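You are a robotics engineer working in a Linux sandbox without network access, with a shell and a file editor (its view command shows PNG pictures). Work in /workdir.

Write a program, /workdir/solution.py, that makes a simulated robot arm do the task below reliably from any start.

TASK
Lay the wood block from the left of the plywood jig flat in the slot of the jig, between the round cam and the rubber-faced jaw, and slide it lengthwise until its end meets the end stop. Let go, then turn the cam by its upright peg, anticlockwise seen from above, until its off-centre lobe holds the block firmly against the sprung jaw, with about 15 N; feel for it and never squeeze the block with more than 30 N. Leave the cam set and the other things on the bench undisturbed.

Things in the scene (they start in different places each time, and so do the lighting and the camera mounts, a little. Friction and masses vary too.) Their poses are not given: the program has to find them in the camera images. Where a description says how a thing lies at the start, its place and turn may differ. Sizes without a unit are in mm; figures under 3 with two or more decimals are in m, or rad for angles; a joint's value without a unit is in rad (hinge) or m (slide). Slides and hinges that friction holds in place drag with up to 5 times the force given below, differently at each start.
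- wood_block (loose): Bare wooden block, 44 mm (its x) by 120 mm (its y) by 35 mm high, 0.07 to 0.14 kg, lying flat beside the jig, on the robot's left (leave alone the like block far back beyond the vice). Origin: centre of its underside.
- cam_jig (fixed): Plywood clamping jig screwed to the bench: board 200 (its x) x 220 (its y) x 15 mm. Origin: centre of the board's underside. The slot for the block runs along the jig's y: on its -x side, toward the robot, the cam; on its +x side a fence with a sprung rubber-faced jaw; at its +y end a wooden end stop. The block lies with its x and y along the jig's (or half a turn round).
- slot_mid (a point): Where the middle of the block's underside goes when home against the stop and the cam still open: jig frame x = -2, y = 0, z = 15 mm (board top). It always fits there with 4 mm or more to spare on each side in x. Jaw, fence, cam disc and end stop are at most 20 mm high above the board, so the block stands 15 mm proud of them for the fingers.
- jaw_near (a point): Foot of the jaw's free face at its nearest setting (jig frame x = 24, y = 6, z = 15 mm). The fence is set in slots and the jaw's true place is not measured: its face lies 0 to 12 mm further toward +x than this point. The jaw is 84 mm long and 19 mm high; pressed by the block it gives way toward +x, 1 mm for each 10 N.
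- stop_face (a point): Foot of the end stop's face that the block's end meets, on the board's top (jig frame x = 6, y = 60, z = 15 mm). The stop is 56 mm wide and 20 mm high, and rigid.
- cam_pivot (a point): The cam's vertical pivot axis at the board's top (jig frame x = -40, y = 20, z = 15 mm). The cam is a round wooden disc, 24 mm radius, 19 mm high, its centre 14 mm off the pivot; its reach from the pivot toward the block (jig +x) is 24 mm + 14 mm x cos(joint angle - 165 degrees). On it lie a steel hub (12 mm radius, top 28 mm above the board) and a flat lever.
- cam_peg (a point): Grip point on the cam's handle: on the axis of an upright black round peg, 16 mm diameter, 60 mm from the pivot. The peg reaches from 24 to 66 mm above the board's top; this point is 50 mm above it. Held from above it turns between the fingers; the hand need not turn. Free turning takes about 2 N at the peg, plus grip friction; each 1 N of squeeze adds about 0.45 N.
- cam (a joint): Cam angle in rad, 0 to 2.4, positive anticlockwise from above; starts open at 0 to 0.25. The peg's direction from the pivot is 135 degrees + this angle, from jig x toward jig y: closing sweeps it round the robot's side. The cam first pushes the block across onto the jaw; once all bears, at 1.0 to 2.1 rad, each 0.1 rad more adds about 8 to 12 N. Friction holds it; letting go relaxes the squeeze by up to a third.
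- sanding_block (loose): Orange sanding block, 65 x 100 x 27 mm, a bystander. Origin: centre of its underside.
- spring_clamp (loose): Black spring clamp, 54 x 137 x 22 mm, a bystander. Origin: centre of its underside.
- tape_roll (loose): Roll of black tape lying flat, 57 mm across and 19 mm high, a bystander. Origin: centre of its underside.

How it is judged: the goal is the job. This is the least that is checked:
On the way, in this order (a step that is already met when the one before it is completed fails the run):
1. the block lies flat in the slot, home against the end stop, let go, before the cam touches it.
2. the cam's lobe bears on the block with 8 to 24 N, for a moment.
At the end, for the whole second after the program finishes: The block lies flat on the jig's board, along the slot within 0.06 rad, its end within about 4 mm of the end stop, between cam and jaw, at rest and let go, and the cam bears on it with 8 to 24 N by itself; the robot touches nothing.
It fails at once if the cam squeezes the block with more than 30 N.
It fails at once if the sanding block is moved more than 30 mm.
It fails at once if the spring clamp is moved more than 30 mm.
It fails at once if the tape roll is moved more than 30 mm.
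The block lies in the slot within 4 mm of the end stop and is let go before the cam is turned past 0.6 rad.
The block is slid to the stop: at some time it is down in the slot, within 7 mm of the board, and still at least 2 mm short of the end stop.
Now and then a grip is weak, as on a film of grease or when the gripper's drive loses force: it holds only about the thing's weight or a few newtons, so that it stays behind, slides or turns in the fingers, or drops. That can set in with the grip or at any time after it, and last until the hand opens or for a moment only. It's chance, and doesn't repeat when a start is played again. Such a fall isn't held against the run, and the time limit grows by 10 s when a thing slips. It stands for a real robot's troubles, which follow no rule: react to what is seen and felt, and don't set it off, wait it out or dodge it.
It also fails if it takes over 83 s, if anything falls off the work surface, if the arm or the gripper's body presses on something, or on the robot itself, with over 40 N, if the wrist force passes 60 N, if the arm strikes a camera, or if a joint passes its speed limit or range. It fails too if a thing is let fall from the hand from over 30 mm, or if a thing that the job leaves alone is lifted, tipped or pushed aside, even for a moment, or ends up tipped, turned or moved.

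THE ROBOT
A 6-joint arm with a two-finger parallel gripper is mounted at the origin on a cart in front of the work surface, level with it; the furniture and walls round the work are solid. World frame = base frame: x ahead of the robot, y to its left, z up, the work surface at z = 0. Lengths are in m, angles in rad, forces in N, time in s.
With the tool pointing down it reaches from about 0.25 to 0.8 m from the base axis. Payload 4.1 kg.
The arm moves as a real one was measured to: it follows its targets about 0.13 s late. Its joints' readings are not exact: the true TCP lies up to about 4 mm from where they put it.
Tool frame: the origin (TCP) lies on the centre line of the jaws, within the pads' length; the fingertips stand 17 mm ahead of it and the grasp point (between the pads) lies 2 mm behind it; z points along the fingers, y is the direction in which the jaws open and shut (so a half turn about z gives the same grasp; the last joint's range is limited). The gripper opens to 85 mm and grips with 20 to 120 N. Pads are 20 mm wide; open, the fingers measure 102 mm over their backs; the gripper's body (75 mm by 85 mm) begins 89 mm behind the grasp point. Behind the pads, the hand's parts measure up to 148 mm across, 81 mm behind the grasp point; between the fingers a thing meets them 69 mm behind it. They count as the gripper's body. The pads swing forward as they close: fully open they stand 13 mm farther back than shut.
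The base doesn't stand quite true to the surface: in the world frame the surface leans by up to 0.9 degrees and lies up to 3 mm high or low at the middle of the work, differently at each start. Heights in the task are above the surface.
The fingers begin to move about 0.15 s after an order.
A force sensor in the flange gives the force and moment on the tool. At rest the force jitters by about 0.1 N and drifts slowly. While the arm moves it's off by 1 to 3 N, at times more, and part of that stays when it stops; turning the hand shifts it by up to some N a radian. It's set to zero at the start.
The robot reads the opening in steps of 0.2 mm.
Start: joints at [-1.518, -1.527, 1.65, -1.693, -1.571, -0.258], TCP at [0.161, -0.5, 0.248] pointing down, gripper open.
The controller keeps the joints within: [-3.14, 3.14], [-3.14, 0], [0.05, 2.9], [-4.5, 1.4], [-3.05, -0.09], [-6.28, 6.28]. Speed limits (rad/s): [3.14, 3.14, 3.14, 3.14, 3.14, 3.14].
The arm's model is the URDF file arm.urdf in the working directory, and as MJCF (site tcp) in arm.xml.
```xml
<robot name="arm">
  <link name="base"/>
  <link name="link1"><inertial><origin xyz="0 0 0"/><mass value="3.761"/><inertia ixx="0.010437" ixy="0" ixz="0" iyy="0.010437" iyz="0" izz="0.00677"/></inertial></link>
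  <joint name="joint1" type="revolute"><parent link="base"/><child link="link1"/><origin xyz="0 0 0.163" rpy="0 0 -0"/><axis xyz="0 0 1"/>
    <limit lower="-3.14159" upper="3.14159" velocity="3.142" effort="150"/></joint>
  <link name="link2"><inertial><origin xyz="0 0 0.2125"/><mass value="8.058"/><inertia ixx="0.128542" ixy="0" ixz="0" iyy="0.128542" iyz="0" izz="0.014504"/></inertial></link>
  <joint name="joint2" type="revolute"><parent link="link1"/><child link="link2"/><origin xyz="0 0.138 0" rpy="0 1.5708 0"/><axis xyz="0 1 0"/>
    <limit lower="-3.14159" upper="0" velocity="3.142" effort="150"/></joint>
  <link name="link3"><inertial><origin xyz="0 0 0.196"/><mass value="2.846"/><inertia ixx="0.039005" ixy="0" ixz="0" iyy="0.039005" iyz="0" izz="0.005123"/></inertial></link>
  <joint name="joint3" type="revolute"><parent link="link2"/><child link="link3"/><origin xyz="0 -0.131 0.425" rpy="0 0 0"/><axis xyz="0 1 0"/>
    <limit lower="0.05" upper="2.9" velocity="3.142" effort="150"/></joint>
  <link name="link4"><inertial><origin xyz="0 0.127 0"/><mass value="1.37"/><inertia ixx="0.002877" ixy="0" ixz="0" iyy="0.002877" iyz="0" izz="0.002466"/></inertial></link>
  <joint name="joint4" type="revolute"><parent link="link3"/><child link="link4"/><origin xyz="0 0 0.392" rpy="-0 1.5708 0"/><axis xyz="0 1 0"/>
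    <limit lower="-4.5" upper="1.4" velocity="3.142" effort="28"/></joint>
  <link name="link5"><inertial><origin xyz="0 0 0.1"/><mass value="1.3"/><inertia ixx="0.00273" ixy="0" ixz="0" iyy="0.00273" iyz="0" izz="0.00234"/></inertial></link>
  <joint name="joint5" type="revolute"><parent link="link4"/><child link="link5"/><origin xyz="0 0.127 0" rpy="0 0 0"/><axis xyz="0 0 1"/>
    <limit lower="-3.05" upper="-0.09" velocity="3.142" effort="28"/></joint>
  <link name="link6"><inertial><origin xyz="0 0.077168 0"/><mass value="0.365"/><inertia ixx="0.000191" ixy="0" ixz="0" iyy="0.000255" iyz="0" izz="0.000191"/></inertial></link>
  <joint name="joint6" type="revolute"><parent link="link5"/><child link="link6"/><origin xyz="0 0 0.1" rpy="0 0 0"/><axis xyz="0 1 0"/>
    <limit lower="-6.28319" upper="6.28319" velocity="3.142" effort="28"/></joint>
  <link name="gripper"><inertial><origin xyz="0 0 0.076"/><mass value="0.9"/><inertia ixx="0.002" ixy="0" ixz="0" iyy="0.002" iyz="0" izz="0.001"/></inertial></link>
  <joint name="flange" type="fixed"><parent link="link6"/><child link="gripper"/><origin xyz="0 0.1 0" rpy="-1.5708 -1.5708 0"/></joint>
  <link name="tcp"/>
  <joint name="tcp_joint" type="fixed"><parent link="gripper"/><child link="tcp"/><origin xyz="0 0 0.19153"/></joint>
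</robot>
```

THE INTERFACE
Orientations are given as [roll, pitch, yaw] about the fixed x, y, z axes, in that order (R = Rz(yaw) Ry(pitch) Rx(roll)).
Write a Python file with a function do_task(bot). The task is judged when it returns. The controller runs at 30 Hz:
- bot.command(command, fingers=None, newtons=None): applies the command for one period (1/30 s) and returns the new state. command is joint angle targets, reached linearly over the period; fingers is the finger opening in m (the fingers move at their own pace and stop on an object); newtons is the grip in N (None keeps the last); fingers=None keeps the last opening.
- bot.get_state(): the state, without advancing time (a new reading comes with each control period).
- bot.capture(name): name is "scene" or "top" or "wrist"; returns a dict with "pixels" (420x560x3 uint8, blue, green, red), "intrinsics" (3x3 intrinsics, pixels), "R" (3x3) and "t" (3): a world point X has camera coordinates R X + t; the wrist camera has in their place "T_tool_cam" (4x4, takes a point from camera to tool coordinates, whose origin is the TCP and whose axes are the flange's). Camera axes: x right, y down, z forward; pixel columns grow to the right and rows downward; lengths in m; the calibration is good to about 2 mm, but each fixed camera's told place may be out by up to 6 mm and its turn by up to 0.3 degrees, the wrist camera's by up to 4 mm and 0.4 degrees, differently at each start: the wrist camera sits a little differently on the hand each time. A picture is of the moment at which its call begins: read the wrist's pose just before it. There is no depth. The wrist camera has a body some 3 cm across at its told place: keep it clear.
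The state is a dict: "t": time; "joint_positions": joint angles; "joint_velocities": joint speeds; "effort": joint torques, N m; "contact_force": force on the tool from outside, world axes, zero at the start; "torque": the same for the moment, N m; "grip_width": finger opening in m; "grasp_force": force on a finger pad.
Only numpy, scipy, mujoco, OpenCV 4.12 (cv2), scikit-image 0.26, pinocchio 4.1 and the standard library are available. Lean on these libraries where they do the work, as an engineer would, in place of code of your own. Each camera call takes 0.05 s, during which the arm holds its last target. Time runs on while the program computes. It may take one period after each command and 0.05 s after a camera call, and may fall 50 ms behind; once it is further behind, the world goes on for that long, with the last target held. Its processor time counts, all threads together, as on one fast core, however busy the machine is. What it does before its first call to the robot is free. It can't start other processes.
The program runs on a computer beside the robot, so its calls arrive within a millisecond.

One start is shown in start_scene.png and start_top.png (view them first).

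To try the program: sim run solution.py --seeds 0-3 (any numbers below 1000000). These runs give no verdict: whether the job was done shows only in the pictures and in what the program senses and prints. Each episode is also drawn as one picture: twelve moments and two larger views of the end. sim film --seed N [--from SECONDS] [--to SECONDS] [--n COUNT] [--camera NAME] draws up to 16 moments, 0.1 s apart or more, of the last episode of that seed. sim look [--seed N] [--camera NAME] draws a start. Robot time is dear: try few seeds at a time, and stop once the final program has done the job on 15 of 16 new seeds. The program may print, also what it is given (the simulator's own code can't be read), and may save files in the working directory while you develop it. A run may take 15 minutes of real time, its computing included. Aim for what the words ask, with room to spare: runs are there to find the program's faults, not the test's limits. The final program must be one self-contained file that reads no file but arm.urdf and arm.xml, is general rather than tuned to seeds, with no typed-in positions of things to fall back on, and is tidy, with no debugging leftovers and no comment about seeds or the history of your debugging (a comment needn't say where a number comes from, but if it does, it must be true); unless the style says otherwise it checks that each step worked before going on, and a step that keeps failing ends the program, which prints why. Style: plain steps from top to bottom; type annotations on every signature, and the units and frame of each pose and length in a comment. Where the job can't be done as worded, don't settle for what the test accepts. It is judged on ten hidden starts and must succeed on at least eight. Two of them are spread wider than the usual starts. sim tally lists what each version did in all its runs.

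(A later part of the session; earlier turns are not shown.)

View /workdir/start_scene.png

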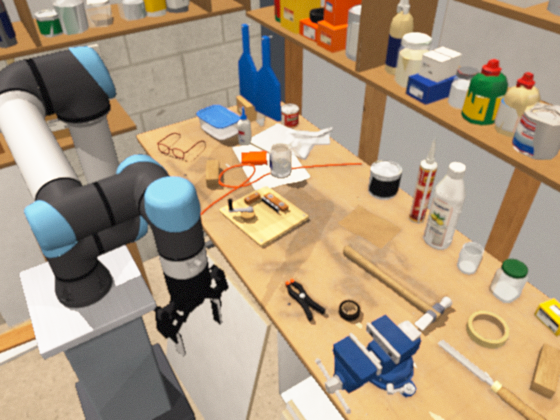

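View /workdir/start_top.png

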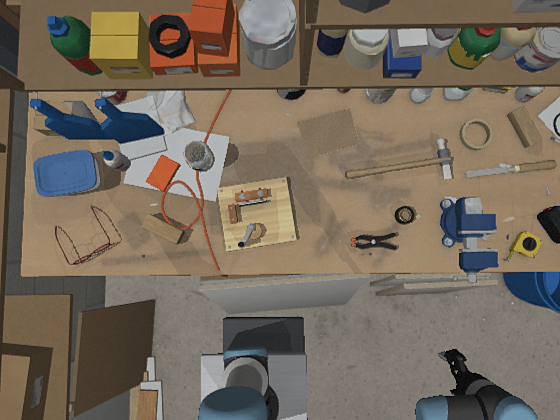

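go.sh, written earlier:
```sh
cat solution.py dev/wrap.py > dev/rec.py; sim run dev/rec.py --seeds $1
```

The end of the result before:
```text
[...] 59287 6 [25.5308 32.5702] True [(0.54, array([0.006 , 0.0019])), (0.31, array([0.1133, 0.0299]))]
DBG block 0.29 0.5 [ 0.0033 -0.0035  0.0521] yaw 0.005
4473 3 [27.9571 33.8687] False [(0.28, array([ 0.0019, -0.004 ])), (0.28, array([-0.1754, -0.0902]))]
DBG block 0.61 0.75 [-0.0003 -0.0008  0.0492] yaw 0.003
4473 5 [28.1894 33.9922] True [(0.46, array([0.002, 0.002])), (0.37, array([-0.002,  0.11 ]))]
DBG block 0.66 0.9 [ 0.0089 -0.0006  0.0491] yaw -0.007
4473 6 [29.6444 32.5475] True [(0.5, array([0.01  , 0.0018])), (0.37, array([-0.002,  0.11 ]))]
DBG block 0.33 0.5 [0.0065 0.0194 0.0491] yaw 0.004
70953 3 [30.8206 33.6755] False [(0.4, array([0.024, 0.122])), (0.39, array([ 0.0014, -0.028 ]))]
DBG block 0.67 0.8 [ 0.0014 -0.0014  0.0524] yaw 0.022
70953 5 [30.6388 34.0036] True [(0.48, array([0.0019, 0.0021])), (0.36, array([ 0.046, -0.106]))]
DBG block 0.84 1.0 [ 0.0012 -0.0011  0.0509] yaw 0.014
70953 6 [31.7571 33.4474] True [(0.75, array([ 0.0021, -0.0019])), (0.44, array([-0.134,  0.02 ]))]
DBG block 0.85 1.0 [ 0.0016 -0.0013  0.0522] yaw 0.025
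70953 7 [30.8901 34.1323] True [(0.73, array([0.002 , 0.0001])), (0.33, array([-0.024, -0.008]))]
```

```bash
cd /workdir; sh dev/go.sh 23,4,11,25
```

```text
seed 23: ran (41.23 s, 0.31 s of it while the program computed)
  peaks (forces smoothed over 0.04 s; joint_speed as a share of its limit): {'wrist_N': 17.99, 'joint_speed': 0.67}
  printed:
    DBG block 0.74 1.0 [-0.1051  0.4198  0.0345] yaw 0.464
    DBG touch -0.0022
    DBG width 0.04278 14.4917
    DBG seat -0.0016 21.7583
    DBG stop 0.0001
    DBG block 0.86 1.0 [ 0.0008 -0.0005  0.0506] yaw 0.001
    DBG turn knee 1.489 free 1.514 at 1.600 last 1.656 drag 5.9 squeeze 17.3 adv 1.17 38.0417
    DBG set jaw 30.50 gap 33.69 byface 10.9 angle 1.617
    DBG block 0.81 0.9 [ 0.0107 -0.0003  0.0503] yaw -0.006
    Done: the block is at the stop and the jaw shows a squeeze of 11.2 N.
    data/b_70953.pk
seed 4: ran (39.58 s, 0.53 s of it while the program computed)
  peaks (forces smoothed over 0.04 s; joint_speed as a share of its limit): {'wrist_N': 16.02, 'joint_speed': 0.68}
  printed:
    DBG block 0.76 1.0 [-0.2585  0.3015  0.0353] yaw 0.400
    DBG touch 0.0040
    DBG width 0.04278 14.0417
    DBG seat 0.0044 20.3417
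    DBG stop -0.0002
    DBG block 0.88 1.0 [ 0.0008 -0.0008  0.0503] yaw 0.000
    DBG turn knee 1.447 free 1.468 at 1.566 last 1.613 drag 6.2 squeeze 18.6 adv 1.35 36.3917
    DBG set jaw 29.92 gap 33.75 byface 12.4 angle 1.592
    DBG block 0.82 0.8 [ 0.0106 -0.0005  0.05  ] yaw -0.008
    Done: the block is at the stop and the jaw shows a squeeze of 12.6 N.
    data/b_17823.pk
seed 11: ran (38.99 s, 0.38 s of it while the program computed)
  peaks (forces smoothed over 0.04 s; joint_speed as a share of its limit): {'wrist_N': 14.92, 'joint_speed': 0.67}
  printed:
    DBG block 0.75 1.0 [-0.1606  0.3082  0.0345] yaw -0.109
    DBG touch 0.0023
    DBG width 0.04278 13.725
    DBG seat 0.0028 20.0917
    DBG stop 0.0002
    DBG block 0.81 0.65 [-0.0014 -0.0007  0.0508] yaw -0.011
    DBG turn knee 1.055 free 1.076 at 1.190 last 1.220 drag 3.7 squeeze 21.1 adv 1.58 35.5083
    DBG set jaw 24.49 gap 33.63 byface 15.0 angle 1.212
    DBG block 0.82 1.0 [ 0.0046 -0.0006  0.0503] yaw -0.001
    Done: the block is at the stop and the jaw shows a squeeze of 15.1 N.
    data/b_52414.pk
seed 25: ran (86.0 s, 1.53 s of it while the program computed)
  peaks (forces smoothed over 0.04 s; joint_speed as a share of its limit): {'wrist_N': 14.45, 'joint_speed': 0.65}
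  printed:
    DBG block 0.81 1.0 [-0.0712  0.2903  0.0356] yaw 0.021
    DBG touch 0.0000
    DBG width 0.042966 13.525
    DBG seat 0.0007 19.9917
    DBG stop 0.0001
    DBG block 0.81 0.5 [-0.002  -0.0007  0.0508] yaw -0.013
    The block is not home: looking for it again.
    DBG block 0.47 0.8 [-0.0021 -0.0004  0.0511] yaw -0.010
    DBG touch -0.0008
    DBG width 0.04278 33.2
    DBG seat -0.0028 39.1333
    DBG stop None
    DBG block 0.81 0.5 [-0.002  -0.0006  0.0508] yaw -0.014
    The block is not home: looking for it again.
    DBG block 0.46 0.8 [-0.0021 -0.0003  0.0511] yaw -0.010
    DBG touch -0.0008
    DBG width 0.04278 53.0167
    DBG seat 0.0008 58.4833
    DBG stop -0.0
    DBG block 0.81 0.5 [-0.0021 -0.0008  0.0509] yaw -0.007
    The block is not home: looking for it again.
    DBG block 0.49 0.65 [-0.0021 -0.0005  0.0514] yaw -0.004
    DBG touch -0.0012
    DBG width 0.04278 71.6667
    DBG seat 0.0008 77.1333
    DBG stop -0.0
    DBG block 0.81 0.5 [-0.0021 -0.0008  0.0509] yaw -0.007
    The block is not home: looking for it again.
    Stopped: the block could not be laid against the end stop.
    data/b_17356.pk
seed 4 drawn, picture: /workdir/pics/film_14_4.png
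seed 11 drawn, picture: /workdir/pics/film_14_11.png
seed 23 drawn, picture: /workdir/pics/film_14_23.png
seed 25 drawn, picture: /workdir/pics/film_14_25.png
4 run
```

```bash
cd /workdir; python3 -c "
exec(open('dev/ld.py').read())
ims=[]
for n,i in((17356,5),(17356,8),(52414,5),(17823,6)):
  o=load(n);v=view(o,i);g=lambda a:cv2.cvtColor(a.clip(0,255).astype(np.uint8),8)
  ims.append(np.hstack([o['shots'][i]['pixels'],g(v.colour[...,1]*1200+100),g(v.colour[...,0]*300)])[:330])
cv2.imwrite('m.png',np.vstack(ims))
trace(load(17356),33,41.5,5)
camtrace(load(70953),34.6,38.6,3)
"
```

View /workdir/m.png

```text
33.03 [-2.23 -6.4  53.96] [-2.21 -6.4  53.91] [0.92 0.46 0.77] 49.1 0.0
33.20 [-1.99 -6.46 54.27] [-2.21 -6.4  53.91] [0.86 0.69 4.59] 42.8 32.2
33.37 [-2.52 -6.27 57.17] [-2.21 -6.4  70.18] [ 0.77  0.45 -2.46] 42.8 31.6
33.53 [-2.39 -6.33 81.97] [ -2.21  -6.4  109.45] [ 1.54  0.82 -2.25] 42.8 31.6
33.70 [ -1.97  -6.5  122.32] [ -2.21  -6.4  148.73] [ 0.73  0.6  -0.68] 42.8 31.6
33.87 [ -1.85  -6.54 155.06] [ -2.21  -6.4  165.  ] [1.13 0.67 0.55] 42.8 31.6
34.03 [ -2.31  -8.55 164.33] [ -2.95 -14.19 165.  ] [ 1.43  1.24 -1.12] 42.8 31.6
34.20 [ -2.99 -14.97 164.41] [ -3.12 -16.   159.22] [0.95 0.59 0.15] 42.8 31.6
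34.37 [ -2.94 -16.02 151.38] [ -3.12 -16.   135.37] [0.85 0.47 0.23] 42.8 31.6
34.53 [ -3.32 -15.92 130.75] [ -3.12 -16.   125.5 ] [ 1.35  0.59 -2.07] 42.8 31.6
34.70 [ -3.27 -15.95 125.65] [ -3.12 -16.   125.5 ] [ 1.19  0.61 -0.24] 42.8 31.6
34.87 [ -3.18 -15.98 125.32] [ -3.12 -16.   124.03] [1.31 0.63 0.19] 42.8 31.6
35.03 [ -3.17 -15.98 122.73] [ -3.12 -16.   120.37] [ 1.11  0.44 -0.5 ] 42.8 31.6
35.20 [ -3.19 -15.98 119.11] [ -3.12 -16.   116.7 ] [ 0.94  0.66 -0.43] 42.8 31.6
35.37 [ -3.18 -15.98 115.46] [ -3.12 -16.   113.03] [ 1.11  0.73 -0.19] 42.8 31.6
35.53 [ -3.19 -15.97 111.79] [ -3.12 -16.   109.37] [ 1.04  0.57 -0.35] 42.8 31.6
35.70 [ -3.19 -15.97 108.12] [ -3.12 -16.   105.7 ] [ 0.94  0.26 -0.2 ] 42.8 31.6
35.87 [ -3.19 -15.97 104.45] [ -3.12 -16.   102.03] [ 1.27  0.66 -0.68] 42.8 31.6
36.03 [ -3.19 -15.97 100.79] [ -3.12 -16.    98.37] [ 1.33  0.42 -0.69] 42.8 31.6
36.20 [ -3.19 -15.98  97.13] [ -3.12 -16.    94.7 ] [ 1.14  0.58 -0.57] 42.8 31.6
36.37 [ -3.19 -15.98  93.46] [ -3.12 -16.    91.03] [ 0.78  0.56 -0.69] 42.8 31.6
36.53 [ -3.19 -15.98  89.78] [ -3.12 -16.    87.37] [ 0.84  0.67 -0.13] 42.8 31.6
36.70 [ -3.19 -15.97  86.13] [ -3.12 -16.    83.7 ] [ 1.05  0.77 -0.5 ] 42.8 31.6
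36.87 [ -3.19 -15.97  82.45] [ -3.12 -16.    80.03] [ 1.2   0.46 -0.1 ] 42.8 31.6
37.03 [ -3.19 -15.97  78.79] [ -3.12 -16.    76.37] [ 1.01 -0.01 -0.37] 42.8 31.6
37.20 [ -3.19 -15.97  75.12] [ -3.12 -16.    72.7 ] [ 1.52  0.68 -0.74] 42.8 31.6
37.37 [ -3.19 -15.97  71.45] [ -3.12 -16.    69.03] [ 1.11  0.59 -0.3 ] 42.8 31.6
37.53 [ -3.19 -15.97  67.79] [ -3.12 -16.    65.37] [ 1.21  0.61 -0.71] 42.8 31.6
37.70 [ -3.19 -15.97  64.12] [ -3.12 -16.    61.7 ] [ 1.29  0.8  -0.16] 42.8 31.6
37.87 [ -3.22 -15.96  60.67] [ -3.12 -16.    59.43] [ 0.95  0.65 -0.22] 42.8 31.6
38.03 [ -3.2  -15.96  58.93] [ -3.12 -16.    58.1 ] [ 0.7   0.34 -0.61] 42.8 31.6
38.20 [ -3.2  -15.97  57.58] [ -3.12 -16.    56.77] [ 0.75  0.71 -0.53] 42.8 31.6
38.37 [ -3.2  -15.97  56.24] [ -3.12 -16.    55.43] [ 1.    0.43 -0.63] 42.8 31.6
38.53 [ -3.2  -15.97  54.91] [ -3.12 -16.    54.1 ] [ 0.94  0.17 -0.12] 42.8 31.6
38.70 [ -3.15 -16.07  53.86] [ -3.12 -16.    52.77] [-1.64  0.3   4.4 ] 42.8 32.5
38.87 [ -3.15 -16.09  52.56] [ -3.12 -16.    51.43] [-1.77  0.44  4.36] 42.8 33.5
39.03 [ -3.16 -16.09  51.23] [ -3.12 -16.    50.1 ] [-1.6   0.29  4.49] 42.8 34.5
39.20 [ -3.18 -16.06  50.37] [ -3.12 -16.    50.83] [ 0.84 -0.01 -0.27] 42.8 34.8
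39.37 [ -3.19 -15.97  50.94] [ -3.12 -16.    51.4 ] [ 1.04  0.3  -0.63] 42.8 34.8
39.53 [ -3.19 -15.97  51.26] [ -3.12 -16.    51.4 ] [ 0.77  0.36 -0.7 ] 42.8 34.8
39.70 [ -3.2  -15.97  51.29] [ -3.12 -15.77  51.4 ] [ 0.98  0.54 -0.95] 42.8 34.8
39.87 [ -3.2  -15.33  51.29] [ -3.12 -14.6   51.4 ] [ 0.87 -0.08 -0.68] 42.8 34.8
40.03 [ -3.19 -14.21  51.29] [ -3.12 -13.43  51.4 ] [ 0.84  0.37 -0.72] 42.8 34.8
40.20 [ -3.2  -13.05  51.29] [ -3.12 -12.27  51.4 ] [ 0.7   0.27 -0.67] 42.8 34.8
40.37 [ -3.2  -11.88  51.29] [ -3.12 -11.1   51.4 ] [ 0.81  0.21 -0.83] 42.8 34.8
40.53 [ -3.2  -10.72  51.29] [-3.12 -9.93 51.4 ] [ 0.94  0.21 -1.16] 42.8 34.8
40.70 [-3.19 -9.54 51.29] [-3.12 -8.77 51.4 ] [ 0.97  0.27 -0.85] 42.8 34.8
40.87 [-3.2  -8.38 51.29] [-3.12 -7.6  51.4 ] [ 0.84  0.54 -0.93] 42.8 34.8
41.03 [-3.2  -7.22 51.29] [-3.12 -6.43 51.4 ] [ 0.9   0.23 -0.78] 42.8 34.8
41.20 [-3.2  -6.18 51.32] [-3.12 -5.27 51.4 ] [ 0.4  -2.01 -0.6 ] 42.8 34.8
41.37 [-3.2  -5.21 51.39] [-3.12 -4.1  51.4 ] [ 0.21 -2.12  0.17] 42.8 34.7
34.61 ang 1.403  ft -0.00 fr 0.00 fz 0.00  mz/r -0.00  tot -0.00  w 14.3 g 22.9
34.71 ang 1.413  ft 0.08 fr 0.23 fz -0.10  mz/r 0.16  tot 0.24  w 14.3 g 22.9
34.81 ang 1.423  ft 0.36 fr 0.38 fz 0.15  mz/r 0.19  tot 0.54  w 14.3 g 22.9
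34.91 ang 1.431  ft -0.21 fr 0.49 fz 0.46  mz/r 0.13  tot -0.08  w 14.3 g 22.9
35.01 ang 1.438  ft -0.39 fr 0.06 fz -0.07  mz/r 0.24  tot -0.15  w 14.3 g 22.9
35.11 ang 1.444  ft -0.26 fr 0.42 fz 0.20  mz/r 0.15  tot -0.10  w 14.3 g 22.9
35.21 ang 1.450  ft -0.10 fr 0.37 fz 0.11  mz/r 0.08  tot -0.02  w 14.3 g 22.9
35.31 ang 1.456  ft -0.08 fr 0.73 fz -0.07  mz/r 0.09  tot 0.01  w 14.3 g 22.9
35.41 ang 1.462  ft 0.06 fr 0.63 fz -0.18  mz/r 0.03  tot 0.09  w 14.3 g 22.9
35.51 ang 1.468  ft 0.35 fr 0.80 fz -0.34  mz/r -0.02  tot 0.33  w 14.3 g 22.9
35.61 ang 1.474  ft 0.35 fr 0.80 fz -0.29  mz/r 0.16  tot 0.51  w 14.3 g 22.9
35.71 ang 1.480  ft -0.16 fr 0.77 fz -0.34  mz/r 0.05  tot -0.12  w 14.3 g 22.9
35.81 ang 1.486  ft -0.59 fr 0.96 fz -0.04  mz/r -0.02  tot -0.61  w 14.3 g 22.9
35.91 ang 1.492  ft -0.15 fr 1.15 fz -0.19  mz/r 0.01  tot -0.14  w 14.3 g 22.9
36.01 ang 1.498  ft 0.06 fr 1.09 fz -0.45  mz/r 0.18  tot 0.24  w 14.3 g 22.9
36.11 ang 1.504  ft -0.29 fr 0.94 fz -0.18  mz/r 0.67  tot 0.38  w 14.3 g 22.9
36.21 ang 1.510  ft 0.02 fr 1.52 fz 0.02  mz/r 0.85  tot 0.88  w 14.3 g 22.9
36.31 ang 1.516  ft 0.80 fr 1.49 fz 0.46  mz/r 0.96  tot 1.75  w 14.3 g 22.9
36.41 ang 1.521  ft 0.89 fr 1.76 fz 0.88  mz/r 0.90  tot 1.79  w 14.3 g 23.0
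36.51 ang 1.527  ft 1.64 fr 1.77 fz 0.89  mz/r 1.23  tot 2.87  w 14.3 g 23.0
36.61 ang 1.532  ft 2.03 fr 2.29 fz 1.45  mz/r 1.29  tot 3.32  w 14.3 g 23.0
36.71 ang 1.538  ft 2.45 fr 2.26 fz 1.50  mz/r 1.46  tot 3.90  w 14.3 g 23.0
36.81 ang 1.543  ft 2.70 fr 2.57 fz 1.76  mz/r 1.69  tot 4.39  w 14.3 g 23.1
36.91 ang 1.548  ft 2.93 fr 2.39 fz 2.06  mz/r 1.66  tot 4.59  w 14.3 g 23.1
37.01 ang 1.554  ft 3.15 fr 2.65 fz 2.36  mz/r 1.82  tot 4.97  w 14.3 g 23.1
37.11 ang 1.559  ft 3.66 fr 3.30 fz 3.06  mz/r 1.65  tot 5.31  w 14.3 g 23.2
37.21 ang 1.565  ft 4.29 fr 3.45 fz 3.41  mz/r 1.66  tot 5.95  w 14.3 g 23.2
37.31 ang 1.570  ft 5.21 fr 3.51 fz 3.37  mz/r 1.76  tot 6.97  w 14.3 g 23.2
37.41 ang 1.576  ft 5.19 fr 4.09 fz 3.82  mz/r 2.48  tot 7.67  w 14.3 g 23.2
37.51 ang 1.581  ft 5.76 fr 3.62 fz 4.28  mz/r 2.00  tot 7.76  w 14.3 g 23.3
37.61 ang 1.586  ft 6.20 fr 4.31 fz 4.48  mz/r 2.23  tot 8.43  w 14.3 g 23.3
37.71 ang 1.592  ft 6.55 fr 4.84 fz 4.50  mz/r 2.71  tot 9.26  w 14.3 g 23.3
37.81 ang 1.597  ft 6.99 fr 4.81 fz 5.34  mz/r 2.92  tot 9.91  w 14.3 g 23.4
37.91 ang 1.599  ft 7.65 fr 5.06 fz 5.53  mz/r 3.19  tot 10.83  w 14.3 g 23.5
38.01 ang 1.599  ft 7.65 fr 5.06 fz 5.31  mz/r 3.12  tot 10.77  w 14.3 g 23.5
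38.11 ang 1.601  ft 6.39 fr 4.69 fz 4.49  mz/r 2.26  tot 8.65  w 14.3 g 23.3
38.21 ang 1.601  ft 3.94 fr -0.47 fz -3.39  mz/r 0.94  tot 4.87  w 15.8 g 4.4
38.31 ang 1.616  ft -5.62 fr 2.20 fz -5.99  mz/r 0.61  tot -5.01  w 30.3 g 0.0
38.41 ang 1.617  ft -5.77 fr 2.13 fz -6.03  mz/r 0.58  tot -5.19  w 32.0 g 0.0
38.51 ang 1.616  ft -5.88 fr 2.03 fz -6.35  mz/r 0.57  tot -5.31  w 32.0 g 0.0
```

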